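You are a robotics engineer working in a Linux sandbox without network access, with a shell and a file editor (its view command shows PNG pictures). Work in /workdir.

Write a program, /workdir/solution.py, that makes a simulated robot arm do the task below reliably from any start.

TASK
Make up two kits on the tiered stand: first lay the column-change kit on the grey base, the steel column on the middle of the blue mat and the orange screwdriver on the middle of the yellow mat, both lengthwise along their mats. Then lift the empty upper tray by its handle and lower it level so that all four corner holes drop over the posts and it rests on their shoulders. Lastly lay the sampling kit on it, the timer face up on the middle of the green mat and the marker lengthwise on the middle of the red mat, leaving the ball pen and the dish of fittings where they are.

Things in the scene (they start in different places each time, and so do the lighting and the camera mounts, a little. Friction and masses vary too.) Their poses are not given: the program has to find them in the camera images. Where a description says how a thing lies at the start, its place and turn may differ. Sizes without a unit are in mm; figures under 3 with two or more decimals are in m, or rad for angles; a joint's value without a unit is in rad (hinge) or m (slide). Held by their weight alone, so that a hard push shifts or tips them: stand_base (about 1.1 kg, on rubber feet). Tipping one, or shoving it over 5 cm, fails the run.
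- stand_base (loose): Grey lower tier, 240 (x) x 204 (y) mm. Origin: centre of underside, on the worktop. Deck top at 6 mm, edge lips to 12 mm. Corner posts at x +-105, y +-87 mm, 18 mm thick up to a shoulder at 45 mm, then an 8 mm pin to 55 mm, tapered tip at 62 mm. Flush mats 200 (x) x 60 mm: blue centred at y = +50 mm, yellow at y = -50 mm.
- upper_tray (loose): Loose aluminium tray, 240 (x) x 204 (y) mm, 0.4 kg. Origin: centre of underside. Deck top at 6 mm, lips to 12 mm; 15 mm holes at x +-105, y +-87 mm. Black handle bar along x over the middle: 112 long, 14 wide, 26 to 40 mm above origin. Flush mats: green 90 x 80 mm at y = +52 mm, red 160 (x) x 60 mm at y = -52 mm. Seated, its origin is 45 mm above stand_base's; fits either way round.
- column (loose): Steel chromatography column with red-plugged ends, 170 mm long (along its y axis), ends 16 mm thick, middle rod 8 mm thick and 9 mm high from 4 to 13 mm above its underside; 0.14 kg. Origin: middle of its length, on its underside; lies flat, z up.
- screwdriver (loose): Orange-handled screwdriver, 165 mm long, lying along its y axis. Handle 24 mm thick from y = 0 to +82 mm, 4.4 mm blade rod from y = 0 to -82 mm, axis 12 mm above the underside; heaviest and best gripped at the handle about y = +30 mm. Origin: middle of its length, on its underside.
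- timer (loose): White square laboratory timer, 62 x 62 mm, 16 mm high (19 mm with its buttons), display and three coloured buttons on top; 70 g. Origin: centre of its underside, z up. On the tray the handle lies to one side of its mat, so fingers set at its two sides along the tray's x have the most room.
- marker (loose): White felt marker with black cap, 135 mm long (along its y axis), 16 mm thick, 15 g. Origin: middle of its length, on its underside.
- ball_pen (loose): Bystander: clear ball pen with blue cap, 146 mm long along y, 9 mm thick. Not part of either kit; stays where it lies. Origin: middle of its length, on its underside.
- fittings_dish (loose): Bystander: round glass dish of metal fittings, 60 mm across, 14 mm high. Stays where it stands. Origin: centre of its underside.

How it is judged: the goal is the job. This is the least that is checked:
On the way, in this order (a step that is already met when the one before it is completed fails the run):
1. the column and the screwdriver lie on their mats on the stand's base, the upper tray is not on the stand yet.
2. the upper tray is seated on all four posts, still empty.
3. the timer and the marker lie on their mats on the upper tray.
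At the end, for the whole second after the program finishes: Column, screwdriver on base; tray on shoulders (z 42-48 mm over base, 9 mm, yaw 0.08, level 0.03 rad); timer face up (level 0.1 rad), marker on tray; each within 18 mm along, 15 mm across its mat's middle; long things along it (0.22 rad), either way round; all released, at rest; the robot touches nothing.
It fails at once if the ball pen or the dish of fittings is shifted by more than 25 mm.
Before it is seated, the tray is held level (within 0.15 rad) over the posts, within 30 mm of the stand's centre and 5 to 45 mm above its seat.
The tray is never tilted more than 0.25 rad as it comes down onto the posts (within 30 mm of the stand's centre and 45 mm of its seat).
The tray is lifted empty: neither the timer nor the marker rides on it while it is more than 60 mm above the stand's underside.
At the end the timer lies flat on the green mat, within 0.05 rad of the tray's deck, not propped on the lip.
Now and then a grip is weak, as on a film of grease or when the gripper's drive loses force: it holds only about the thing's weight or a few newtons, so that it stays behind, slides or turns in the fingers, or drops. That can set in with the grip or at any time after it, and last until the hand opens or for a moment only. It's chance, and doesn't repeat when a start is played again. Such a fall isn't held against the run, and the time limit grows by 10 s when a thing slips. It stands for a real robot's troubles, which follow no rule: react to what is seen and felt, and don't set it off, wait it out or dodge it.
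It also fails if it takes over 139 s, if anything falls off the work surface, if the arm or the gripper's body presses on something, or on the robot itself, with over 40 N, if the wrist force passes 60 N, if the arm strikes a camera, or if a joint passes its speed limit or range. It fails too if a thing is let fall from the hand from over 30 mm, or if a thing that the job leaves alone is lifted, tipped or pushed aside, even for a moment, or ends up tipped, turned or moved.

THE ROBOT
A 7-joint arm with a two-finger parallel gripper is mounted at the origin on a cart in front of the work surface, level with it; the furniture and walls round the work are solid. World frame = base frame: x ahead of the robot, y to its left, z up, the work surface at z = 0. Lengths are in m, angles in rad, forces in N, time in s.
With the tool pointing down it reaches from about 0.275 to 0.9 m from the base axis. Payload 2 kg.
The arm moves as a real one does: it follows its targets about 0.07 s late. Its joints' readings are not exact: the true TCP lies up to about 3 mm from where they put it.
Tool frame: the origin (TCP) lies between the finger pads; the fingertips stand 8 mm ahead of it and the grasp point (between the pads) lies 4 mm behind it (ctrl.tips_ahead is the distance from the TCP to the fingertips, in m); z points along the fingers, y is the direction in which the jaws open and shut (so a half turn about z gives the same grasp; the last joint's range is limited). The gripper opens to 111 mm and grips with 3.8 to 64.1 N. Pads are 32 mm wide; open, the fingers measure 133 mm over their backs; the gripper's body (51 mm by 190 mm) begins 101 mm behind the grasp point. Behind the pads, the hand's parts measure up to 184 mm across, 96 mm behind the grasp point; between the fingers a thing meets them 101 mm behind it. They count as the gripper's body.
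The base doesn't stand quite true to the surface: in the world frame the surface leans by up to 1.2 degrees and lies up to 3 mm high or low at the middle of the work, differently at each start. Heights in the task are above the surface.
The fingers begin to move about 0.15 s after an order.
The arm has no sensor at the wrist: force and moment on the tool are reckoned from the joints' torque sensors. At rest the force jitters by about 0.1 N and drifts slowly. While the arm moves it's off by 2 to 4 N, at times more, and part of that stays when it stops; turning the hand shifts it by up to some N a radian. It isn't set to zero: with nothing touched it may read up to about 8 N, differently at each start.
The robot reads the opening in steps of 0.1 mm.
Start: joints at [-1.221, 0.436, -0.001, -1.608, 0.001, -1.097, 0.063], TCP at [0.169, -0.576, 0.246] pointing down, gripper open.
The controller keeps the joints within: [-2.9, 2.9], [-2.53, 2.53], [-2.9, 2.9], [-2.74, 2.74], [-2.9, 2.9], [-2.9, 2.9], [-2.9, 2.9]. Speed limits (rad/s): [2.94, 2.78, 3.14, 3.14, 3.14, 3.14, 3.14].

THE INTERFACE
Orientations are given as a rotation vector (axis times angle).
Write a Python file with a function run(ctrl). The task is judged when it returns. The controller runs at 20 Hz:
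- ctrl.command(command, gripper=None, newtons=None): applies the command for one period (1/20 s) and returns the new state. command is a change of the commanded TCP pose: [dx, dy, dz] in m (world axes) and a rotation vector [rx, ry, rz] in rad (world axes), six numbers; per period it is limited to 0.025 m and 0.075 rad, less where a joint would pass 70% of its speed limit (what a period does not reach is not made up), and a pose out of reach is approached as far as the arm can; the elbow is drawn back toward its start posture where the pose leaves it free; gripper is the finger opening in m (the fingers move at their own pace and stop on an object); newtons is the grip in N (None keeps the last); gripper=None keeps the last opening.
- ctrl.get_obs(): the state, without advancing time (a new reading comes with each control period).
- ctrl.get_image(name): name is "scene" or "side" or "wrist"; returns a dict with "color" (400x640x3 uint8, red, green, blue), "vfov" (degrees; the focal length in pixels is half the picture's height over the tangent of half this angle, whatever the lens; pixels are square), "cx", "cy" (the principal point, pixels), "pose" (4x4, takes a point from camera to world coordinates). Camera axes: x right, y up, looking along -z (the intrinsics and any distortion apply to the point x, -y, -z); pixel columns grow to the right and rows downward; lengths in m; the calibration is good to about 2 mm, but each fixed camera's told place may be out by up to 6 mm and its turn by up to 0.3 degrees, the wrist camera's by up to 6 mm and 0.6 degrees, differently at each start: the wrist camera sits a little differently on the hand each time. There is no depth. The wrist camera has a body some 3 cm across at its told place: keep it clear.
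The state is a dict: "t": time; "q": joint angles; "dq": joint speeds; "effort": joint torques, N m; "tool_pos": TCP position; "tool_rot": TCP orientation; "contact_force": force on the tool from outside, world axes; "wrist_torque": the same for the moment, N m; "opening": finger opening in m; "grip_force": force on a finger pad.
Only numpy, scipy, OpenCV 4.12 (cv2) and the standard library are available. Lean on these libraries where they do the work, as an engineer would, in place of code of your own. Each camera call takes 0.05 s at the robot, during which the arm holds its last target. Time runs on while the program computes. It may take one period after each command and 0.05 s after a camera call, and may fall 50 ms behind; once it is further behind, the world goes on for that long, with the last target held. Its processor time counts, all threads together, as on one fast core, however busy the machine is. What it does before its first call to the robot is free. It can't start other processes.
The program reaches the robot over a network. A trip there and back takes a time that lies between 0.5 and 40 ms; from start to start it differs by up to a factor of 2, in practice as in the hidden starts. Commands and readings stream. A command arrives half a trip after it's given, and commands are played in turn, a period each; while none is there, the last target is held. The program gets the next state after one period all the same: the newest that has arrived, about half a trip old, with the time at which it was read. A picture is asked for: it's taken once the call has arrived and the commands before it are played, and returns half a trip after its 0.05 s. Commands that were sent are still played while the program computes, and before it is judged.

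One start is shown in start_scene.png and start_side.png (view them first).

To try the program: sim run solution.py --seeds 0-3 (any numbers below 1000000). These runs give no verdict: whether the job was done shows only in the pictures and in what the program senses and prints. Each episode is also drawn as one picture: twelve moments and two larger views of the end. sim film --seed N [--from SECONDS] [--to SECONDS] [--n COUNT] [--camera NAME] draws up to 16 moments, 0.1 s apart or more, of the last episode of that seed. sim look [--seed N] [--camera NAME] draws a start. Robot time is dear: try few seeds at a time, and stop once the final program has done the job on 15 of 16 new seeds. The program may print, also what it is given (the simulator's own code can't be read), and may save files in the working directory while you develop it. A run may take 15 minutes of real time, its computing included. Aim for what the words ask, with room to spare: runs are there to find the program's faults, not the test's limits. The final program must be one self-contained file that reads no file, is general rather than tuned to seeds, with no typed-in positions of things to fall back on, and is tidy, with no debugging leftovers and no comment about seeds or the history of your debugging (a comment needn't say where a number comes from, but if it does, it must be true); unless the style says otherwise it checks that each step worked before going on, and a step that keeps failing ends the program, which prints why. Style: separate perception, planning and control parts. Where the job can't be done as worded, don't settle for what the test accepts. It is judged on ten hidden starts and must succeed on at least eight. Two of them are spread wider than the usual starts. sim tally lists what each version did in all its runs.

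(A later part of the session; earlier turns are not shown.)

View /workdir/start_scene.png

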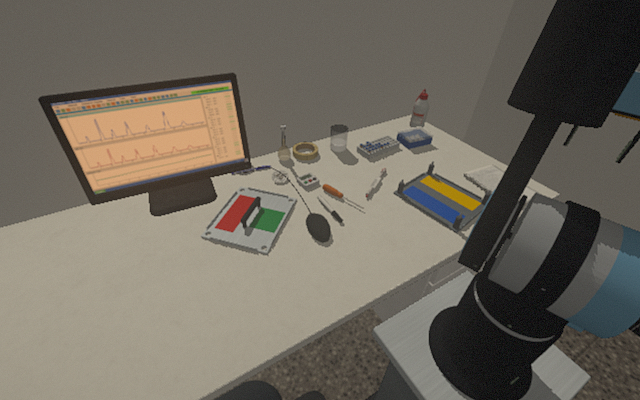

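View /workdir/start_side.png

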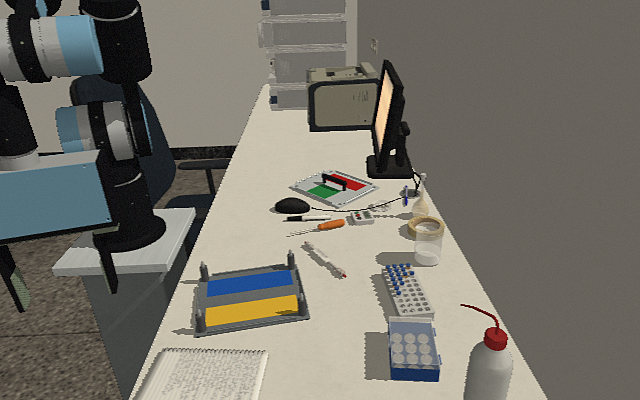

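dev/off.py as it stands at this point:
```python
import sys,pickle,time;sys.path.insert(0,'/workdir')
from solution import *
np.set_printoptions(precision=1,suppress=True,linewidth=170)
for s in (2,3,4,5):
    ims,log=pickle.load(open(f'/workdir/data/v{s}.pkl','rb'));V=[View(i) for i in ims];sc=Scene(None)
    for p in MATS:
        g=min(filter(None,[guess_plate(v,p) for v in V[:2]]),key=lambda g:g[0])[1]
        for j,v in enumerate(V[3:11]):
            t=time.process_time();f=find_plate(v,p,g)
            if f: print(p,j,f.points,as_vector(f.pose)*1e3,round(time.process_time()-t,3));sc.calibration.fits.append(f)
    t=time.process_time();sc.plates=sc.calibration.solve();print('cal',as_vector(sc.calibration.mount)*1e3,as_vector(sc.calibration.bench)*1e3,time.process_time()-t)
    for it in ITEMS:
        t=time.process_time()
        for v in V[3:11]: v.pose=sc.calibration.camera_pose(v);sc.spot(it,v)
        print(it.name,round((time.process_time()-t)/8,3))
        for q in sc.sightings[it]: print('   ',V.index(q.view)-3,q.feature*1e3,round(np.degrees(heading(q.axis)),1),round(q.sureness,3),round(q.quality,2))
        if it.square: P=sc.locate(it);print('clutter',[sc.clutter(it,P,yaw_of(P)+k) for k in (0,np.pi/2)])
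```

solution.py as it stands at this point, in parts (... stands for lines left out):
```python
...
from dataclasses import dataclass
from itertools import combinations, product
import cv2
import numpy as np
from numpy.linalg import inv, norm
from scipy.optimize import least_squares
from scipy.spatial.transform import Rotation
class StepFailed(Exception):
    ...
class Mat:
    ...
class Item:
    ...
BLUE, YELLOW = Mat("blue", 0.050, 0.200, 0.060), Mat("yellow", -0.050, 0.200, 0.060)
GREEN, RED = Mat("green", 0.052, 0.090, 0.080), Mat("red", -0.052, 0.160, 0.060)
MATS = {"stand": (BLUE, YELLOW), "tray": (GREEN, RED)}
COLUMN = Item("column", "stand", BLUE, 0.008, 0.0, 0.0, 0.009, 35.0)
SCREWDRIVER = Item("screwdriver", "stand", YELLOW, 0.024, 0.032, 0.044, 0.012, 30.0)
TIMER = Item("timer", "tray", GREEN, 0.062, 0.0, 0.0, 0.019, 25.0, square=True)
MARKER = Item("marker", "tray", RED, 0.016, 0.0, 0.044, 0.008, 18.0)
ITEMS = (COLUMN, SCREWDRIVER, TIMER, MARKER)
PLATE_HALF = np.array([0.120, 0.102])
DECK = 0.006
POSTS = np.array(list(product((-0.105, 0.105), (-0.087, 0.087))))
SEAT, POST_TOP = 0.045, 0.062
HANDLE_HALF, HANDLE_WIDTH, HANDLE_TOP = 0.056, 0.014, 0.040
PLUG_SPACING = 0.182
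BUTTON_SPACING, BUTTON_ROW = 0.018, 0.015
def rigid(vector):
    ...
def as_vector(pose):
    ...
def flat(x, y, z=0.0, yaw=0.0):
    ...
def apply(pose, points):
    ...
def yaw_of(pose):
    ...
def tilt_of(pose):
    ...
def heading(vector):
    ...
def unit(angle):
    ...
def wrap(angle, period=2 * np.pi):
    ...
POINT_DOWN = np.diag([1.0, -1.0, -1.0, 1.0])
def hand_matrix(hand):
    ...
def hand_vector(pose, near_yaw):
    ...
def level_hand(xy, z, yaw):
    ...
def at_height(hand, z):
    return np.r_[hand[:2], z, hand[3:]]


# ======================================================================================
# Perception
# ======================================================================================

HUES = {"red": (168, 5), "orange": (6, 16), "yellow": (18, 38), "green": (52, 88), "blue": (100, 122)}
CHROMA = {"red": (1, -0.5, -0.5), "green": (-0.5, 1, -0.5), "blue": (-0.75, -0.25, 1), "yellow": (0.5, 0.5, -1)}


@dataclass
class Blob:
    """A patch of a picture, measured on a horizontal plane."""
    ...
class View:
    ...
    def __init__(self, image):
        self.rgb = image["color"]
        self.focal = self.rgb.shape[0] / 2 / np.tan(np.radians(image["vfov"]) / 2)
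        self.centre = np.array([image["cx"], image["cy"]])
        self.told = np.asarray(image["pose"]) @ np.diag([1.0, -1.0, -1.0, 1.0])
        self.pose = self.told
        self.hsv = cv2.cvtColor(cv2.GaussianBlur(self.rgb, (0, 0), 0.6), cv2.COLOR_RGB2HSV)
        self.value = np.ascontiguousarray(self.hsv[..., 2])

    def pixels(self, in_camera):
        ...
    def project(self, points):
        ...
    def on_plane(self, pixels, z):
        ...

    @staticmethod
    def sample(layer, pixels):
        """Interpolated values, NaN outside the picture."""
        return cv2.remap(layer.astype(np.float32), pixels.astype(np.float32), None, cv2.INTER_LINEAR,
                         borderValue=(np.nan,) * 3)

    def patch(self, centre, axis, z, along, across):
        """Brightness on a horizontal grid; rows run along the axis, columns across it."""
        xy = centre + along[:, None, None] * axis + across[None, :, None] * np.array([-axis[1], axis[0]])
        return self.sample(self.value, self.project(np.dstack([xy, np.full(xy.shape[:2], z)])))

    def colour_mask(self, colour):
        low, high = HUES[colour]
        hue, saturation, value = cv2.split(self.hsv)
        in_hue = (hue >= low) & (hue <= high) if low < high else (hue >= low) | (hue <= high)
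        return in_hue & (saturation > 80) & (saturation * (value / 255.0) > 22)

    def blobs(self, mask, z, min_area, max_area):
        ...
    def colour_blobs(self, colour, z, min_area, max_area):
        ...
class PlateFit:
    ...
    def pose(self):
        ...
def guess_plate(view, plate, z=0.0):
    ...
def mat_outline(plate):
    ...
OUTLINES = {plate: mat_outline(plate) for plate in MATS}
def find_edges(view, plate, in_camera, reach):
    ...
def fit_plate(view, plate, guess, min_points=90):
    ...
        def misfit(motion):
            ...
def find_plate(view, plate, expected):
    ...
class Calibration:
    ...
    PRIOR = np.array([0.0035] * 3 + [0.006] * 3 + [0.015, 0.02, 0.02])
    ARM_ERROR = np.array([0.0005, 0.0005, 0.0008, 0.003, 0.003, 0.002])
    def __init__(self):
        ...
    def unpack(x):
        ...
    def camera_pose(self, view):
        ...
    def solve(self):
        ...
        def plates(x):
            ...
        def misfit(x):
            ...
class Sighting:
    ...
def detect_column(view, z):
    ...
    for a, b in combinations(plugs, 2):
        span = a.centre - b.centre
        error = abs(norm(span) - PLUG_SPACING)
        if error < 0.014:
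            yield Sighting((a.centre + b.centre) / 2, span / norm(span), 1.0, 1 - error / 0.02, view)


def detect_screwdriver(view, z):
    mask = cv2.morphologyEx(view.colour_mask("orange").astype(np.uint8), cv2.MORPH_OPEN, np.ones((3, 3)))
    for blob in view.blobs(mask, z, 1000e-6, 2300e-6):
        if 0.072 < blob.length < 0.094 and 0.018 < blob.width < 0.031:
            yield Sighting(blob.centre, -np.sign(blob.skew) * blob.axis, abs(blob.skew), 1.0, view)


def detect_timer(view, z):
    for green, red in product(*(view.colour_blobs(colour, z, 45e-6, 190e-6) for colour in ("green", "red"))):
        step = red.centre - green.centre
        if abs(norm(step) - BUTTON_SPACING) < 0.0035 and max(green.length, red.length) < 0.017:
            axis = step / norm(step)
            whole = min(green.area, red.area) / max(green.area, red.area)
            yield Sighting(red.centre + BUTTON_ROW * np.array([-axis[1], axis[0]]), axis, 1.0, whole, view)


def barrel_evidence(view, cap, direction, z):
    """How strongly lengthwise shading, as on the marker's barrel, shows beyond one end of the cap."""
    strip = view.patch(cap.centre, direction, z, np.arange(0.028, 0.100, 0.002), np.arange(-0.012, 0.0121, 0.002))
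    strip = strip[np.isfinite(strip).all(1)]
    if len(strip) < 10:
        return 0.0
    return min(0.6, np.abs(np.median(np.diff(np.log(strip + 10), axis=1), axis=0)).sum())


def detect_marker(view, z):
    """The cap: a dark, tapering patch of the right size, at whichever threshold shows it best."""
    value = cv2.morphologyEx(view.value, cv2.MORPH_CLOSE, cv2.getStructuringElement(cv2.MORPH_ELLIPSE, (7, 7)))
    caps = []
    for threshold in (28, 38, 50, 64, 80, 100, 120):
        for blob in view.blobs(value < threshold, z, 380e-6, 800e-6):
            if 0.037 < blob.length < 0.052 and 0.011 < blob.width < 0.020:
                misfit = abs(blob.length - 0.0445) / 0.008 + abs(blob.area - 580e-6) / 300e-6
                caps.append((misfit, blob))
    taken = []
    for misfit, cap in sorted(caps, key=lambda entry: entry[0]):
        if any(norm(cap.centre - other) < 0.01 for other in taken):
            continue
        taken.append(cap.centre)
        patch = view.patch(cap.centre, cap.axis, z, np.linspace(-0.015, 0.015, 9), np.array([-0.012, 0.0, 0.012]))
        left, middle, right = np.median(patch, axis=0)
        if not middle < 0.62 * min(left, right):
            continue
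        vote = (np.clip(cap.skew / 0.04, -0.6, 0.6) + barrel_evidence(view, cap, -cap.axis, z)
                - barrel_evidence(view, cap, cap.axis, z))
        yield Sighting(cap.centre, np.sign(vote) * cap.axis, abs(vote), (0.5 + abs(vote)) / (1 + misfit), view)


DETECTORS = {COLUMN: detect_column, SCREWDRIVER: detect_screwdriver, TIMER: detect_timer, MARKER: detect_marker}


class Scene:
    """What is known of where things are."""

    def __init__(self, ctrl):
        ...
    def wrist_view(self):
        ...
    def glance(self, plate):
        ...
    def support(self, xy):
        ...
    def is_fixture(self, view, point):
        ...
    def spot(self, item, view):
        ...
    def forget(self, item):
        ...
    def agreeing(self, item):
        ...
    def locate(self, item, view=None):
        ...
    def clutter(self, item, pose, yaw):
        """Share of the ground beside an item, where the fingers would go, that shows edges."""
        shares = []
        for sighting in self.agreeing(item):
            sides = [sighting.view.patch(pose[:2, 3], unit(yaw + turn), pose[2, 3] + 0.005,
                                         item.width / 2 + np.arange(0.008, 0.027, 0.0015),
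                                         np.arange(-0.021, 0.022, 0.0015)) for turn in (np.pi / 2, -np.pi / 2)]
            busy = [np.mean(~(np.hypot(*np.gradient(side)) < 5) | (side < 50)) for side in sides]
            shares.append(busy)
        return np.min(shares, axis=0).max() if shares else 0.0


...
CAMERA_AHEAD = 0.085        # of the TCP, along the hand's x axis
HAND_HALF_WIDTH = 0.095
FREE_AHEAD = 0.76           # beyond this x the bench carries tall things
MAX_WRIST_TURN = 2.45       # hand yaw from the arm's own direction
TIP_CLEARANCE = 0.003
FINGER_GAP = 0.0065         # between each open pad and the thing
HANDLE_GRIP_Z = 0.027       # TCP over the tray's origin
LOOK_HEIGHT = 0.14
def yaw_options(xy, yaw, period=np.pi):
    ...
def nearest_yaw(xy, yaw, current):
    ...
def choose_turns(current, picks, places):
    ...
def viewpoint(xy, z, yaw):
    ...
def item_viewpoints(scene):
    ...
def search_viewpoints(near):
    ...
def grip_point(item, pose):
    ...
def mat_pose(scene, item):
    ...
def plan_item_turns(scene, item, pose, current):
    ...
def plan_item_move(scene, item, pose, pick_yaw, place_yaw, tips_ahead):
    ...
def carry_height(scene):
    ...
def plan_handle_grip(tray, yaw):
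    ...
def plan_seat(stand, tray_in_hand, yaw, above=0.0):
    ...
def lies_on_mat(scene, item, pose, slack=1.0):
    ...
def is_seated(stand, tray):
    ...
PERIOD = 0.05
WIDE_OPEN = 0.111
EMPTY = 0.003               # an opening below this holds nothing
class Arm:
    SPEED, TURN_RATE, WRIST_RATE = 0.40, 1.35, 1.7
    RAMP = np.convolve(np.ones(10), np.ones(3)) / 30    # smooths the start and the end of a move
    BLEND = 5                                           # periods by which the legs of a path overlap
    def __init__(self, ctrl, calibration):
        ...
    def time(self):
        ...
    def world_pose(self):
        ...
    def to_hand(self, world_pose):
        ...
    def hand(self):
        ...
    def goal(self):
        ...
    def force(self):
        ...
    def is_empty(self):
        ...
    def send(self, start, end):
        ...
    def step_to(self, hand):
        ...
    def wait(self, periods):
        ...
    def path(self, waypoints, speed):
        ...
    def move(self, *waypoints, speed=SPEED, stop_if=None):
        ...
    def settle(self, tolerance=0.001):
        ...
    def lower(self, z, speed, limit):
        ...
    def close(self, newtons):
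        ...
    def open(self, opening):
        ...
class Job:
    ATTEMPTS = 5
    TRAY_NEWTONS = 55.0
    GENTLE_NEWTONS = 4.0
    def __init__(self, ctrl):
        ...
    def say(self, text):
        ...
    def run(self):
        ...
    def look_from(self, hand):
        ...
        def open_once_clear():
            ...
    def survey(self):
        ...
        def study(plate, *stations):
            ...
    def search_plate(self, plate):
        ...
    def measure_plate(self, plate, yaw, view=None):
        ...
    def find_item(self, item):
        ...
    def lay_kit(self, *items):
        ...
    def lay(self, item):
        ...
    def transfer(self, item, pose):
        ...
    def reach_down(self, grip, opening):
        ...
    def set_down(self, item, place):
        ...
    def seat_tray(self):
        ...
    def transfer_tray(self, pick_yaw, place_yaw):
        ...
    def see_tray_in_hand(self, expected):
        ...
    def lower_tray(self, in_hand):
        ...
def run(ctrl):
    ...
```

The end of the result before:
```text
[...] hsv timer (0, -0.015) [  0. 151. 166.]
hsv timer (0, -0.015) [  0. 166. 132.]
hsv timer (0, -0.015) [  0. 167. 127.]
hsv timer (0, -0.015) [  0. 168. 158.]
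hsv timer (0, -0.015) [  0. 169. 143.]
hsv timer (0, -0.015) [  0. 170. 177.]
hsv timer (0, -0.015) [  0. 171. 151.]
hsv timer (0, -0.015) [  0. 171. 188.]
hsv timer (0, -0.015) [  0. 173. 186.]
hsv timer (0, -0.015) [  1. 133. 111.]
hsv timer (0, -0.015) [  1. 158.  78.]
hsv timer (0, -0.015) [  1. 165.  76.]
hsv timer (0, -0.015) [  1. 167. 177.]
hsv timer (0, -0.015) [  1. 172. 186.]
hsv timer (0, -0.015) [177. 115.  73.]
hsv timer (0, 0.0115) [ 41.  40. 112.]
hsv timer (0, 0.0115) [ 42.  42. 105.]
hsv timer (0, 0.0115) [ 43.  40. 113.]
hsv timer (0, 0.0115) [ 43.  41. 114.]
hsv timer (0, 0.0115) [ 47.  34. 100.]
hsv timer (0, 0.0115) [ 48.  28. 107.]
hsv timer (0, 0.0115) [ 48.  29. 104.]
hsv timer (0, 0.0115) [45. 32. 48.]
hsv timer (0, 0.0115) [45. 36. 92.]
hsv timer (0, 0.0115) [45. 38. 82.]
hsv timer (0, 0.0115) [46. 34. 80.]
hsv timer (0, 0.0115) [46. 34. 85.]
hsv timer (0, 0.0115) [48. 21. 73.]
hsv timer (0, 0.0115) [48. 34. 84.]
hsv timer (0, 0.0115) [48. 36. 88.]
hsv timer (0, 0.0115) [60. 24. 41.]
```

```bash
cd /workdir; python3 - <<'E'
s=open('solution.py').read()
a=s.index('def detect_screwdriver');b=s.index('def detect_timer')
s=s[:a]+'''def shaft_evidence(view, blob, direction, z):
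    """How strongly lengthwise shading, as on a blade or a barrel, shows beyond one end of a patch (0 to 1)."""
    along = blob.length / 2 + np.arange(0.006, 0.074, 0.002)
    strip = view.patch(view.whiteness, blob.centre, direction, z, along, np.arange(-0.012, 0.0121, 0.002))
    strip = strip[np.isfinite(strip).all(1)]
    if len(strip) < 10:
        return 0.0
    return min(1.0, np.abs(np.median(np.diff(np.log(strip + 10), axis=1), axis=0)).sum() / 0.6)


def vote_for_axis(view, blob, z, taper):
    """Positive if a handle or cap has its free end along its axis; taper is the skew it then has."""
    return (np.clip(blob.skew / taper, -1, 1) + 0.8 * shaft_evidence(view, blob, -blob.axis, z)
            - 0.8 * shaft_evidence(view, blob, blob.axis, z))


def detect_screwdriver(view, z):
    mask = cv2.morphologyEx(view.colour_mask("orange").astype(np.uint8), cv2.MORPH_OPEN, np.ones((3, 3)))
    for handle in view.blobs(mask, z, 1100e-6, 2300e-6):
        if 0.074 < handle.length < 0.094 and 0.018 < handle.width < 0.031:
            vote = vote_for_axis(view, handle, z, taper=-0.017)
            yield Sighting(handle.centre, np.copysign(1, vote) * handle.axis, abs(vote), 1.0, view)


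'''+s[b:]
a=s.index('def barrel_evidence');b=s.index('DETECTORS =')
s=s[:a]+'''def detect_marker(view, z):
    """The cap: a black, tapering patch of the right size, at whichever threshold shows it best."""
    value = cv2.morphologyEx(view.value, cv2.MORPH_CLOSE, cv2.getStructuringElement(cv2.MORPH_ELLIPSE, (5, 5)))
    caps = []
    for threshold in (30, 38, 48, 60, 75, 95, 120):
        for blob in view.blobs(value < threshold, z, 400e-6, 760e-6):
            girth = blob.area / blob.length
            if 0.038 < blob.length < 0.053 and blob.width < 0.019 and 0.010 < girth < 0.015:
                caps.append((abs(blob.length - 0.0455) / 0.012 + abs(girth - 0.0125) / 0.004, blob))
    taken = []
    for misfit, cap in sorted(caps, key=lambda entry: entry[0]):
        if any(norm(cap.centre - other) < 0.01 for other in taken):
            continue
        taken.append(cap.centre)
        patch = view.patch(view.rgb, cap.centre, cap.axis, z, np.linspace(-0.015, 0.015, 21),
                           np.array([-0.012, -0.002, 0.002, 0.012])).mean(0)
        red, green, blue = patch[1:3].mean(0)
        is_black = green < 0.62 * np.min(patch[[0, 3]].max(1)) and green < 1.05 * (red + blue) / 2 + 1.5
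        vote = vote_for_axis(view, cap, z, taper=0.02)
        if is_black and abs(cap.skew) > 0.004 and abs(vote) > 0.5:
            yield Sighting(cap.centre, np.sign(vote) * cap.axis, abs(vote), abs(vote) / (1 + misfit), view)


'''+s[b:]
s=s.replace('''    def patch(self, centre, axis, z, along, across):
        """Brightness on a horizontal grid;''','''    def patch(self, layer, centre, axis, z, along, across):
        """A layer of the picture on a horizontal grid;''').replace("self.sample(self.value, self.project(np.dstack","self.sample(layer, self.project(np.dstack")
s=s.replace('''        self.value = np.ascontiguousarray(self.hsv[..., 2])
''','''        self.value = np.ascontiguousarray(self.hsv[..., 2])
        self.whiteness = np.minimum.reduce(cv2.split(self.rgb))
''')
a=s.index('        for sighting in self.agreeing(item):\n            sides');b=s.index('            busy =')
s=s[:a]+'''        beside, across = item.width / 2 + np.arange(0.008, 0.027, 0.0015), np.arange(-0.021, 0.022, 0.0015)
        for view in (sighting.view for sighting in self.agreeing(item)):
            sides = [view.patch(view.value, pose[:2, 3], unit(yaw + turn), pose[2, 3] + 0.005, beside, across)
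                     for turn in (np.pi / 2, -np.pi / 2)]
'''+s[b:]
s=s.replace('"orange": (6, 16)','"orange": (6, 17)').replace("(saturation > 80) & (saturation * (value / 255.0) > 22)","(saturation > 72) & (saturation * (value / 255.0) > 19)")
open('solution.py','w').write(s)
E
python3 dev/off.py | grep -v -E "^(stand|tray)"
cat > dev/rec.py <<'E'
import sys,pickle,traceback,time
sys.path.insert(0,'/workdir')
import numpy as np
import importlib.util
spec=importlib.util.spec_from_file_location('solution','/workdir/solution.py');S=importlib.util.module_from_spec(spec);sys.modules['solution']=S;spec.loader.exec_module(S)
class Rec:
    def __init__(s,c): s.c=c;s.tips_ahead=c.tips_ahead;s.log=[];s.ims=[];s.job=None
    def get_obs(s): return s.c.get_obs()
    def command(s,cmd,g=None,n=None):
        o=s.c.command(cmd,g,n);s.log.append(dict(o,g=g,n=n,target=s.job.arm.target,bench=s.job.scene.calibration.bench));return o
    def get_image(s,n):
        im=s.c.get_image(n);s.ims.append(dict(im,name=n,obs=s.c.get_obs(),mount=s.job.scene.calibration.mount,bench=s.job.scene.calibration.bench,plates=dict(s.job.scene.plates)));return im
def run(ctrl):
    np.set_printoptions(precision=1,suppress=True,linewidth=170)
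    r=Rec(ctrl);job=r.job=S.Job(r)
    lo=S.lies_on_mat;se=S.is_seated;sol=S.Calibration.solve;see=S.Job.see_tray_in_hand;low=S.Arm.lower
    v=lambda T:S.as_vector(T)*1e3
    def lies(sc,it,p,slack=1.):
        o=S.inv(S.mat_pose(sc,it))@p
        if S.norm(o[:2,3])<.05: print('      off',it.name,o[:3,3]*1e3,round(S.wrap(S.yaw_of(o),np.pi/2),3))
        return lo(sc,it,p,slack)
    def seat(a,b):
        o=S.inv(a)@b
        if S.norm(o[:2,3])<.1: print('      seat',o[:3,3]*1e3,round(S.wrap(S.yaw_of(o),np.pi),3),round(S.tilt_of(o),3))
        return se(a,b)
    def solve(c):
        x=sol(c);print('      cal',len(c.fits),v(c.mount),v(c.bench)[2:5]);return x
    def seeh(j,e):
        x=see(j,e);print('      inhand',x is not e,v(S.inv(e)@x));return x
    def lower(a,z,sp,lim):
        m=low(a,z,sp,lim)
        if m is not None: print('      met %.1f'%a.time,m,'left %.1f'%((a.hand[2]-z)*1e3))
        return m
    S.lies_on_mat=lies;S.is_seated=seat;S.Calibration.solve=solve;S.Job.see_tray_in_hand=seeh;S.Arm.lower=lower
    try: job.run()
    except S.StepFailed as e: job.say(f'stopping: {e}')
    except Exception: print(traceback.format_exc()[-900:])
    finally:
        S.lies_on_mat=lo;S.is_seated=se;S.Calibration.solve=sol;S.Job.see_tray_in_hand=see;S.Arm.lower=low
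        n='r%d'%int(abs(r.ims[0]['pose'][0,3])*1e6);print('rec',n)
        pickle.dump((r.ims,r.log),open(f'/workdir/data/{n}.pkl','wb'))
E
sim run dev/rec.py --seeds 2
```

```text
cal [-1.8  2.2  0.9  2.   1.8 13.7] [ 0.   0.   6.1 -0.9 13.8  0. ] 0.1275557410000001
column 0.009
    4 [708.3  67.5] 70.2 1.0 0.98
    5 [708.5  66.7] -109.8 1.0 0.97
screwdriver 0.005
    1 [627.2 -37.7] -89.0 1.785 1.0
    4 [627.3 -38. ] -88.8 1.8 1.0
    5 [627.2 -38.8] -89.2 1.765 1.0
timer 0.009
    0 [479.7 -88.3] 178.2 1.0 0.85
    1 [480.7 -87.3] 179.2 1.0 0.62
    4 [481.  -87.7] 179.3 1.0 0.82
    5 [483.4 -87.9] 178.8 1.0 0.68
    6 [481.  -87.3] 178.9 1.0 0.83
clutter [np.float64(0.0), np.float64(0.0)]
marker 0.033
    0 [ 566.1 -113.2] -80.6 1.78 1.21
    1 [ 567.1 -114.6] -80.5 1.619 1.44
    6 [ 567.5 -115.4] -80.4 1.691 1.5
    7 [ 566.2 -113.6] -80.9 1.245 0.89
cal [-2.5  0.9 -0.2  0.2  5.9  8.5] [  0.    0.   -8.7   3.9 -16.    0. ] 0.11012923799999985
column 0.011
    1 [537.4 -77.2] -100.1 1.0 0.95
    5 [537.6 -78.4] -100.1 1.0 0.96
    6 [537.8 -77.4] -100.1 1.0 0.97
screwdriver 0.007
    1 [ 641.8 -198.6] -81.8 1.613 1.0
    5 [ 642.2 -199.7] -82.7 1.634 1.0
    7 [ 641.1 -203.9] -78.8 1.762 1.0
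timer 0.01
    4 [676.6 -28. ] 151.7 1.0 0.82
    5 [677.3 -28.7] 151.8 1.0 0.83
clutter [np.float64(0.03183023872679045), np.float64(0.0)]
marker 0.034
    1 [489.1  30.5] 28.6 1.442 1.11
    2 [489.5  31.4] 30.4 1.676 1.29
    4 [491.1  31.1] 30.8 1.022 0.91
    5 [488.8  29.5] 29.0 1.746 1.23
    6 [490.4  30.7] 29.5 1.681 1.52
cal [-2.4  5.2  1.3 -0.4 -0.4  2.7] [ 0.   0.  -3.2 16.6  0.7  0. ] 0.10694150099999966
column 0.009
    4 [631.6 -74.1] 12.7 1.0 0.94
screwdriver 0.005
    1 [648.3  95.4] 32.9 1.496 1.0
    4 [646.3  93.7] 30.4 0.737 1.0
    5 [648.7  94.5] 32.6 1.761 1.0
timer 0.01
    0 [ 439.6 -163.2] -132.4 1.0 0.84
    1 [ 439.7 -161.9] -135.7 1.0 0.6
    6 [ 440.7 -161.6] -132.3 1.0 0.86
    7 [ 439.6 -163.6] -132.3 1.0 0.86
clutter [np.float64(0.0), np.float64(0.0)]
marker 0.031
    0 [497.4 -19.9] 7.5 1.593 1.33
    1 [497.1 -19.4] 7.6 1.706 1.3
    2 [497.1 -18.4] 8.1 1.783 1.65
    4 [497.7 -19.3] 7.2 1.631 1.47
    6 [497.1 -20.1] 7.6 1.783 1.64
cal [-2.  -2.1 -0.8  2.  -2.6  2.8] [ 0.   0.  -5.  16.9 -6.   0. ] 0.10305528999999947
column 0.01
    1 [585.3 -88.9] 93.8 1.0 0.97
    5 [585.3 -89.7] 93.6 1.0 0.97
    6 [585.2 -89.4] 93.7 1.0 1.0
screwdriver 0.006
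    3 [729.9  74.3] 73.9 1.302 1.0
    4 [730.3  73.6] 71.9 1.648 1.0
    5 [730.7  72.7] 73.0 1.777 1.0
timer 0.011
    0 [456.4 -17. ] -88.7 1.0 0.78
    1 [457.1 -16.1] -88.4 1.0 0.75
    2 [456.8 -14.8] -87.8 1.0 0.7
    4 [456.9 -16.2] -88.5 1.0 0.81
    6 [457.1 -16.1] -88.5 1.0 0.79
clutter [np.float64(0.0), np.float64(0.11405835543766578)]
marker 0.034
    1 [ 640.2 -188.4] -93.4 1.771 1.53
    5 [ 639.8 -190.3] -95.2 1.448 1.39
seed 2: ran (68.63 s, 0.26 s of it while the program computed)
  peaks (forces smoothed over 0.04 s; joint_speed as a share of its limit): {'wrist_N': 27.85, 'joint_speed': 0.52}
  printed:
          cal 4 [-0.9 -2.2 -0.8  2.8 -4.9 -0.8] [-4.  16.6 -4.4]
      10.9 s  surveyed the bench
          met 15.3 [-5.1  3.  21.9] left 9.2
          cal 4 [-0.9 -2.1 -1.   2.8 -4.9 -0.8] [-3.8 16.6 -4.4]
          off column [-1.3 -0.8  0. ] -0.006
      21.9 s  the column lies on its mat
          met 30.1 [-6.5  1.7 34.6] left 0.6
          off screwdriver [-0.4 -0.2  0. ] -0.001
      31.8 s  the screwdriver lies on its mat
          off column [-1.6 -0.3  0. ] -0.004
          off screwdriver [-0.5  0.7  0. ] -0.003
          inhand True [-1.  -0.5 -0.5  8.1 -7.8 -4. ]
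          inhand True [ 0.1 -0.  -0.   0.3 -0.1 -0.1]
          met 43.7 [-3.5 -1.  20.7] left 1.5
          seat [ 0.7  1.2 44. ] 0.002 0.007
      45.6 s  the tray is seated
          met 54.0 [-0.1 -0.  14.6] left 1.2
          off timer [ 0.8 -0.5 -0. ] -0.005
      55.7 s  the timer lies on its mat
          met 64.5 [-3.   2.6 21.9] left 0.5
          off marker [-1.1 -1.5 -0. ] -0.009
      66.2 s  the marker lies on its mat
          off timer [ 0.6 -1.1 -0. ] -0.013
          off marker [ 0.3  0.3 -0. ] 0.02
      67.1 s  both kits are made up
    rec r86779
seed 2 drawn, picture: /workdir/pics/film_6_2.png
1 run
```

View /workdir/pics/film_6_2.png

```bash
cd /workdir; cat > dev/l.py <<'E'
import sys,pickle;sys.path.insert(0,'/workdir')
from solution import *
np.set_printoptions(precision=1,suppress=True,linewidth=170)
ims,log=pickle.load(open(f'/workdir/data/{sys.argv[1]}.pkl','rb'))
a=[float(x) for x in sys.argv[2:]]
for t0,t1 in zip(a[::2],a[1::2]):
  print()
  for o in log:
    if t0<=o['t']<=t1:
        B=inv(o['bench']);p=apply(B,o['tool_pos'])*1e3;g=apply(B,o['target'][:3,3])*1e3
        print('%.2f'%o['t'],p,g-p,o['contact_force'],'%.1f %.1f'%(o['opening']*1e3,o['grip_force']),o['g'])
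E
cat > dev/w.py <<'E'
import sys,pickle,cv2,numpy as np
ims,log=pickle.load(open(f'/workdir/data/{sys.argv[1]}.pkl','rb'))
t0,t1=[float(x) for x in sys.argv[2:4]] if len(sys.argv)>2 else (0,999)
a=[]
for j,i in enumerate(ims):
    if i['name']=='wrist' and t0<=i['obs']['t']<=t1:
        c=i['color'][...,::-1].copy();cv2.putText(c,'%d %.1f'%(j,i['obs']['t']),(5,390),0,.8,(0,255,255),2);a.append(cv2.resize(c,(480,300),interpolation=cv2.INTER_AREA))
while len(a)%4: a.append(a[0]*0)
cv2.imwrite('/workdir/m1.png',np.vstack([np.hstack(a[i:i+4]) for i in range(0,len(a),4)]))
E
python3 dev/l.py r86779 14.0 16.3 28.9 30.6 42.6 44.2; python3 dev/w.py r86779
```

View /workdir/m1.png

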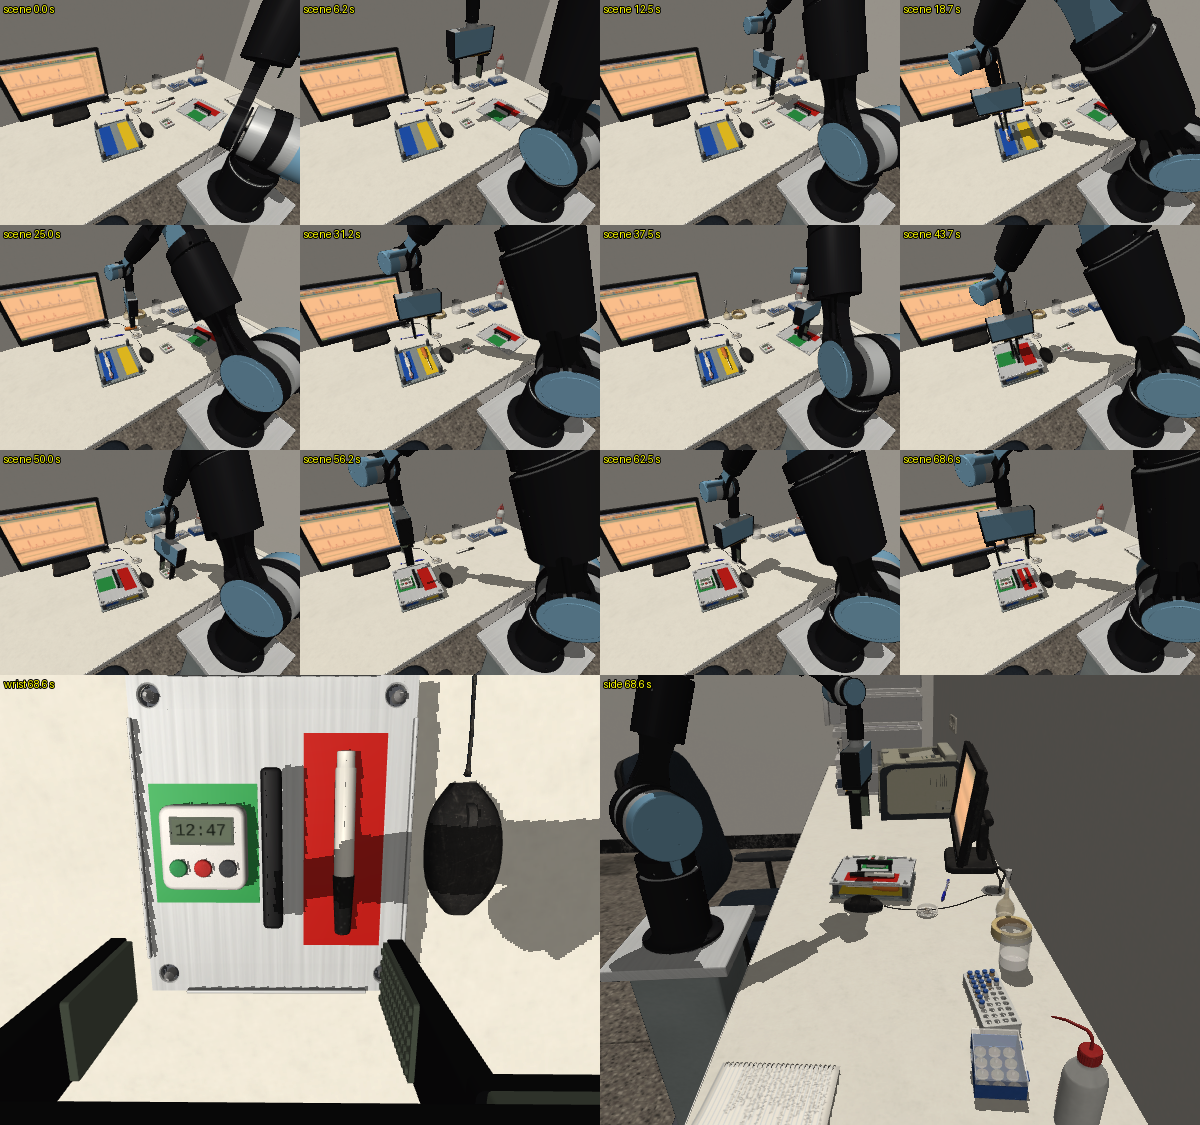

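```text

14.03 [587.2 -90.4  34.5] [-1.9  0.7 -7.5] [-3.6  0.4 -4.4] 27.0 0.0 0.027
14.07 [587.1 -90.4  30.8] [-1.8  0.6 -6.8] [-3.   0.7 -4.5] 27.0 0.0 0.027
14.12 [586.6 -90.3  26.8] [-1.3  0.5 -5.7] [-2.9  1.1 -4.7] 27.0 0.0 0.027
14.18 [585.9 -90.2  23. ] [-0.6  0.4 -4.1] [-2.   0.8 -4.5] 27.0 0.0 0.027
14.22 [585.3 -90.1  19.8] [-0.   0.4 -2.6] [-2.5  1.1 -4.8] 27.0 0.0 0.027
14.28 [585.  -90.1  17.3] [ 0.4  0.3 -1.2] [-2.7  0.8 -5.3] 27.0 0.0 0.027
14.32 [584.8 -90.1  15.8] [0.5 0.3 0.2] [-2.6  1.5 -4.8] 27.0 0.0 0.027
14.38 [584.8 -90.1  15.1] [0.6 0.3 0.9] [-2.6  1.1 -4.6] 27.0 0.0 0.027
14.43 [584.7 -90.1  15.2] [0.7 0.3 0.8] [-2.3  1.2 -4.2] 27.0 0.0 0.027
14.47 [584.5 -90.1  15.2] [0.8 0.4 0.8] [-2.4  1.2 -4.3] 27.0 0.0 0.027
14.53 [584.4 -90.1  15.3] [0.9 0.4 0.1] [-2.6  1.3 -4.4] 27.0 0.0 0.027
14.57 [584.4 -90.1  15.3] [ 0.9  0.4 -0.5] [-2.7  1.3 -4.3] 27.0 0.0 0.027
14.62 [584.7 -90.1  15.4] [ 0.6  0.4 -1.2] [-2.6  1.4 -4.4] 27.0 0.0 0.027
14.68 [585.2 -90.2  15.4] [ 0.1  0.4 -1.8] [-2.5  1.3 -4.5] 27.0 0.0 0.027
14.72 [585.6 -90.2  15.2] [-0.3  0.5 -2.2] [-2.4  1.1 -4.5] 27.0 0.0 0.027
14.78 [585.7 -90.2  14.7] [-0.4  0.5 -2.3] [-2.7  1.4 -4.6] 27.0 0.0 0.027
14.82 [585.7 -90.2  13.9] [-0.4  0.5 -2.1] [-2.9  0.9 -4.7] 27.0 0.0 0.027
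14.88 [585.6 -90.2  13. ] [-0.2  0.4 -1.8] [-2.8  1.1 -4.5] 27.0 0.0 0.027
14.93 [585.4 -90.2  12.2] [-0.1  0.4 -1.6] [-2.9  1.1 -4.7] 27.0 0.0 0.027
14.97 [585.3 -90.2  11.4] [-0.   0.4 -1.4] [-2.8  1.2 -4.4] 27.0 0.0 0.027
15.03 [585.3 -90.2  10.7] [ 0.   0.4 -1.3] [-3.1  1.3 -4.5] 27.0 0.0 0.027
15.07 [585.3 -90.2  10. ] [ 0.   0.4 -1.2] [-3.1  1.7 -4.4] 27.0 0.0 0.027
15.12 [585.3 -90.2   9.4] [-0.   0.4 -1.2] [-3.4  1.5 -4.2] 27.0 0.0 0.027
15.18 [585.4 -90.2   8.8] [-0.   0.4 -1.2] [-3.6  1.5 -4.3] 27.0 0.0 0.027
15.22 [585.4 -90.2   8.2] [-0.1  0.4 -1.2] [-3.3  1.6 -2.8] 27.0 1.0 0.027
15.28 [585.4 -90.2   8.2] [-0.1  0.4 -1.8] [-7.5  4.2 17.6] 27.0 10.9 0.027
15.32 [585.4 -90.2   8.2] [-0.1  0.4 -0. ] [-8.3  4.2 17. ] 27.0 10.6 0.027
15.38 [585.4 -90.2   8. ] [-0.1  0.4  3. ] [-5.3  2.6  4.6] 27.0 4.4 0.027
15.43 [585.4 -90.1   8.5] [-0.1  0.4  2.5] [-2.9  1.6 -4.3] 27.0 0.0 0.027
15.47 [585.2 -90.1   9.6] [0.1 0.3 1.4] [-3.6  1.6 -3.5] 27.0 0.0 0.027
15.53 [585.4 -90.2  10.4] [-0.   0.4  0.6] [-3.6  1.8 -3.8] 27.0 0.0 0.0
15.57 [585.5 -90.2  10.8] [-0.2  0.5  0.2] [-3.8  1.9 -3.8] 27.0 0.0 0.0
15.62 [585.5 -90.2  10.9] [-0.2  0.5  0.1] [-3.8  1.8 -4. ] 27.0 0.0 0.0
15.68 [585.4 -90.2  11. ] [-0.1  0.5  0. ] [-3.6  1.9 -4. ] 23.7 0.0 0.0
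15.72 [585.4 -90.2  11. ] [-0.   0.5 -0. ] [-3.8  1.7 -4. ] 13.3 0.0 0.0
15.78 [585.3 -90.2  11.1] [-0.   0.4 -0.1] [-3.8  1.8 -5.6] 8.8 35.0 0.0
15.82 [585.3 -90.2  11.1] [ 0.   0.4 -0.1] [-3.8  2.  -5.5] 8.8 35.0 0.0
15.88 [585.3 -90.1  11.2] [0.  0.4 0.3] [-3.9  2.  -5.5] 8.8 35.0 0.0
15.93 [585.2 -90.1  11.3] [0.1 0.4 1.7] [-3.7  1.9 -5.4] 8.8 35.0 0.0
15.97 [584.9 -90.1  11.7] [0.4 0.3 4.2] [-3.6  1.9 -5.8] 8.8 35.0 0.0
16.02 [584.4 -90.   13.1] [0.9 0.3 7.2] [-3.8  1.7 -5.9] 8.8 35.0 0.0
16.07 [584.  -90.   16.1] [ 1.3  0.2 10.1] [-4.   1.8 -6.3] 8.8 35.0 0.0
16.12 [583.9 -90.   21. ] [ 1.5  0.2 12.5] [-3.9  1.6 -6.8] 8.8 35.0 0.0
16.18 [584.  -90.   27.7] [ 1.3  0.3 14.1] [-2.9  1.4 -6.5] 8.8 35.0 0.0
16.23 [584.4 -90.1  36.1] [ 0.9  0.3 14.5] [-2.7  0.1 -6.7] 8.8 35.0 0.0
16.27 [585.  -90.2  45.6] [ 0.3  0.4 13.8] [-2.4  0.1 -7. ] 8.8 35.0 0.0

28.91 [528.3 209.3  73.3] [ -0.5   0.6 -10.3] [-0.2  1.3 -3.8] 22.6 30.0 0.0
28.96 [527.9 209.3  66.6] [-0.1  0.7 -9.3] [-0.4  1.1 -4.4] 22.6 30.0 0.0
29.01 [527.5 209.1  60.1] [ 0.2  0.8 -7.9] [-0.1  0.7 -4.9] 22.6 30.0 0.0
29.06 [527.3 209.   54.1] [ 0.5  0.9 -6.2] [-0.3  0.5 -5.1] 22.6 30.0 0.0
29.11 [527.1 208.9  49. ] [ 0.7  1.  -4.6] [ 0.1 -0.2 -5.2] 22.6 30.0 0.0
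29.16 [527.  208.9  44.9] [ 0.8  1.1 -3.1] [ 0.  -0.2 -4.9] 22.6 30.0 0.0
29.21 [527.1 208.9  42. ] [ 0.7  1.  -1.8] [-0.5 -0.6 -4.8] 22.6 30.0 0.0
29.26 [527.2 209.   40.1] [ 0.5  1.  -0.8] [-0.8 -0.1 -4.7] 22.6 30.0 0.0
29.31 [527.4 209.1  39.1] [ 0.4  0.8 -0.1] [-0.8 -0.1 -5.1] 22.6 30.0 0.0
29.36 [527.6 209.2  38.7] [ 0.2  0.8 -0.7] [-1.   0.  -4.8] 22.6 30.0 0.0
29.41 [527.7 209.3  38.3] [ 0.   0.7 -2.3] [-1.2 -0.2 -4.5] 22.6 30.0 0.0
29.46 [528.1 209.5  37.7] [-0.3  0.4 -3.7] [-1.2 -0.1 -3.9] 22.6 30.0 0.0
29.51 [528.5 209.9  36.6] [-0.8  0.  -4.6] [-1.2 -0.1 -3.7] 22.6 30.0 0.0
29.56 [528.6 210.1  34.9] [-0.9 -0.1 -4.9] [-1.1  0.1 -3.7] 22.6 30.0 0.0
29.61 [528.5 210.   32.7] [-0.7 -0.1 -4.7] [-1.   0.3 -4.1] 22.6 30.0 0.0
29.66 [528.2 209.9  30.3] [-0.5  0.  -4.3] [-0.9  0.3 -4.3] 22.6 30.0 0.0
29.71 [528.  209.7  27.9] [-0.2  0.2 -3.9] [-0.9  0.1 -4.4] 22.6 30.0 0.0
29.76 [527.9 209.5  25.5] [-0.1  0.4 -3.5] [-1.3  0.2 -4.4] 22.6 30.0 0.0
29.81 [527.8 209.4  23.3] [-0.   0.5 -3.3] [-1.   0.2 -4.2] 22.6 30.0 0.0
29.86 [527.8 209.4  21.3] [ 0.   0.5 -3.3] [-1.4  0.  -4.5] 22.6 30.0 0.0
29.91 [527.8 209.4  19.3] [-0.   0.5 -2.7] [-1.4  0.2 -4.9] 22.6 30.0 0.0
29.96 [527.7 209.4  17.5] [ 0.   0.5 -1.5] [-1.2 -0.2 -4.7] 22.6 30.0 0.0
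30.01 [527.7 209.3  16.6] [ 0.1  0.6 -0.6] [-7.3  1.6 29.5] 22.6 30.0 0.0
30.06 [527.7 209.3  16.6] [ 0.   0.6 -0. ] [-7.7  1.3 25.1] 22.6 30.0 0.0
30.11 [527.8 209.4  16.8] [ 0.   0.6 -0.2] [-6.   0.1 12.2] 22.6 30.0 0.037
30.16 [527.7 209.4  16.9] [ 0.   0.6 -0.3] [-3.7  0.3  7.4] 22.6 30.0 0.037
30.21 [527.7 209.4  16.9] [ 0.   0.6 -0.2] [-3.9  0.2  9.3] 22.6 30.0 0.037
30.26 [527.8 209.4  16.6] [-0.1  0.5 -0. ] [-1.1 -0.1 -4.4] 25.9 0.0 0.037
30.31 [527.8 209.4  16.3] [-0.1  0.5  0.4] [-1.2 -0.3 -4. ] 32.9 0.0 0.037
30.36 [527.5 209.3  16. ] [0.3 0.6 0.7] [-1.1  0.  -3.8] 35.6 0.0 0.037
30.41 [527.2 209.2  15.8] [0.5 0.7 1.5] [-1.2  0.2 -3.8] 36.5 0.0 0.037
30.46 [527.3 209.1  16. ] [0.5 0.8 3.2] [-1.4  0.1 -4.2] 36.8 0.0 0.037
30.51 [527.5 209.2  17. ] [0.2 0.8 6. ] [-1.   0.2 -5. ] 37.0 0.0 0.037
30.56 [527.1 208.9  19.2] [0.6 1.  9.5] [-0.5  0.2 -5.9] 37.0 0.0 0.037

42.64 [505.6 264.1  93.6] [-0.2  0.3 -2.5] [-0.2  0.7 -7.3] 13.8 55.0 0.0
42.69 [505.5 264.   92.2] [-0.1  0.4 -2.2] [-0.5  0.5 -7.5] 13.8 55.0 0.0
42.74 [505.5 263.9  90.9] [-0.   0.5 -2. ] [-0.6  0.7 -7.8] 13.8 55.0 0.0
42.79 [505.5 263.9  89.7] [-0.   0.5 -1.9] [-0.9  0.8 -7.8] 13.8 55.0 0.0
42.84 [505.5 263.9  88.6] [-0.   0.5 -1.9] [-0.9  0.6 -7.8] 13.8 55.0 0.0
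42.89 [505.5 263.9  87.5] [-0.   0.5 -1.9] [-0.9  0.4 -7.7] 13.8 55.0 0.0
42.94 [505.5 263.9  86.5] [-0.1  0.5 -2. ] [-1.2  0.3 -7.9] 13.8 55.0 0.0
42.99 [505.5 263.9  85.4] [-0.1  0.4 -2. ] [-1.2  0.4 -8. ] 13.8 55.0 0.0
43.04 [505.6 263.9  84.3] [-0.1  0.4 -2. ] [-1.3  0.2 -7.8] 13.8 55.0 0.0
43.09 [505.6 263.9  83.2] [-0.1  0.4 -2. ] [-1.1  0.3 -7.8] 13.8 55.0 0.0
43.14 [505.5 263.9  82.1] [-0.1  0.4 -2. ] [-1.2  0.4 -8.2] 13.8 55.0 0.0
43.19 [505.5 263.9  81. ] [-0.1  0.4 -2. ] [-1.1  0.3 -8.3] 13.8 55.0 0.0
43.24 [505.5 263.9  79.9] [-0.1  0.4 -2. ] [-1.2  0.2 -8.6] 13.8 55.0 0.0
43.29 [505.5 263.9  78.8] [-0.1  0.4 -2. ] [-1.4  0.  -8.6] 13.8 55.0 0.0
43.34 [505.5 263.9  77.7] [-0.1  0.4 -2. ] [-0.9  0.3 -8.7] 13.8 55.0 0.0
43.39 [505.5 263.9  76.6] [-0.1  0.4 -2. ] [-0.6  0.4 -8.1] 13.8 55.0 0.0
43.44 [505.5 263.9  75.5] [-0.1  0.4 -2. ] [-0.4  0.9 -8.2] 13.8 55.0 0.0
43.49 [505.5 263.9  74.4] [-0.1  0.4 -2. ] [-0.3  0.8 -7.8] 13.8 55.0 0.0
43.54 [505.5 263.9  73.3] [-0.1  0.4 -2. ] [-0.4  0.7 -7.7] 13.8 55.0 0.0
43.59 [505.6 263.9  72.2] [-0.1  0.4 -2. ] [-0.8  0.7 -6.1] 13.8 55.0 0.0
43.64 [505.8 264.   71.4] [-0.4  0.4 -1.6] [-4.6  0.  12.2] 13.8 55.0 0.0
43.69 [505.9 264.   71.3] [-0.4  0.4  0.1] [-7.2  0.7 22.8] 13.8 55.0 0.0
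43.74 [505.9 264.   71.4] [-0.4  0.4 -0. ] [-3.6  0.4  7.5] 13.8 55.0 0.036
43.79 [506.1 264.1  71.5] [-0.6  0.3 -0.1] [-1.1  0.1 -2.5] 13.8 55.0 0.036
43.84 [506.1 264.1  71.5] [-0.7  0.3 -0.1] [-1.   0.3 -2.3] 13.8 55.0 0.036
43.89 [506.  264.1  71.4] [-0.6  0.3 -0. ] [-0.3  0.6 -3.8] 17.1 0.0 0.036
43.94 [505.9 264.   71.3] [-0.4  0.4  0.1] [-0.2  0.6 -3.9] 27.2 0.0 0.036
43.99 [505.7 263.9  71.1] [-0.2  0.5  0.2] [-0.   0.8 -3.9] 32.9 0.0 0.036
44.04 [505.6 263.8  71.1] [-0.1  0.5  0.3] [-0.2  0.7 -3.9] 34.9 0.0 0.036
44.09 [505.5 263.8  71. ] [-0.1  0.5  1. ] [ 0.2  0.6 -4. ] 35.6 0.0 0.036
44.14 [505.6 263.9  71.2] [-0.1  0.5  2.7] [ 0.2  0.7 -4.3] 35.9 0.0 0.036
44.19 [505.2 263.6  72.1] [0.3 0.7 5.9] [ 0.5  0.8 -4.7] 36.0 0.0 0.036
```

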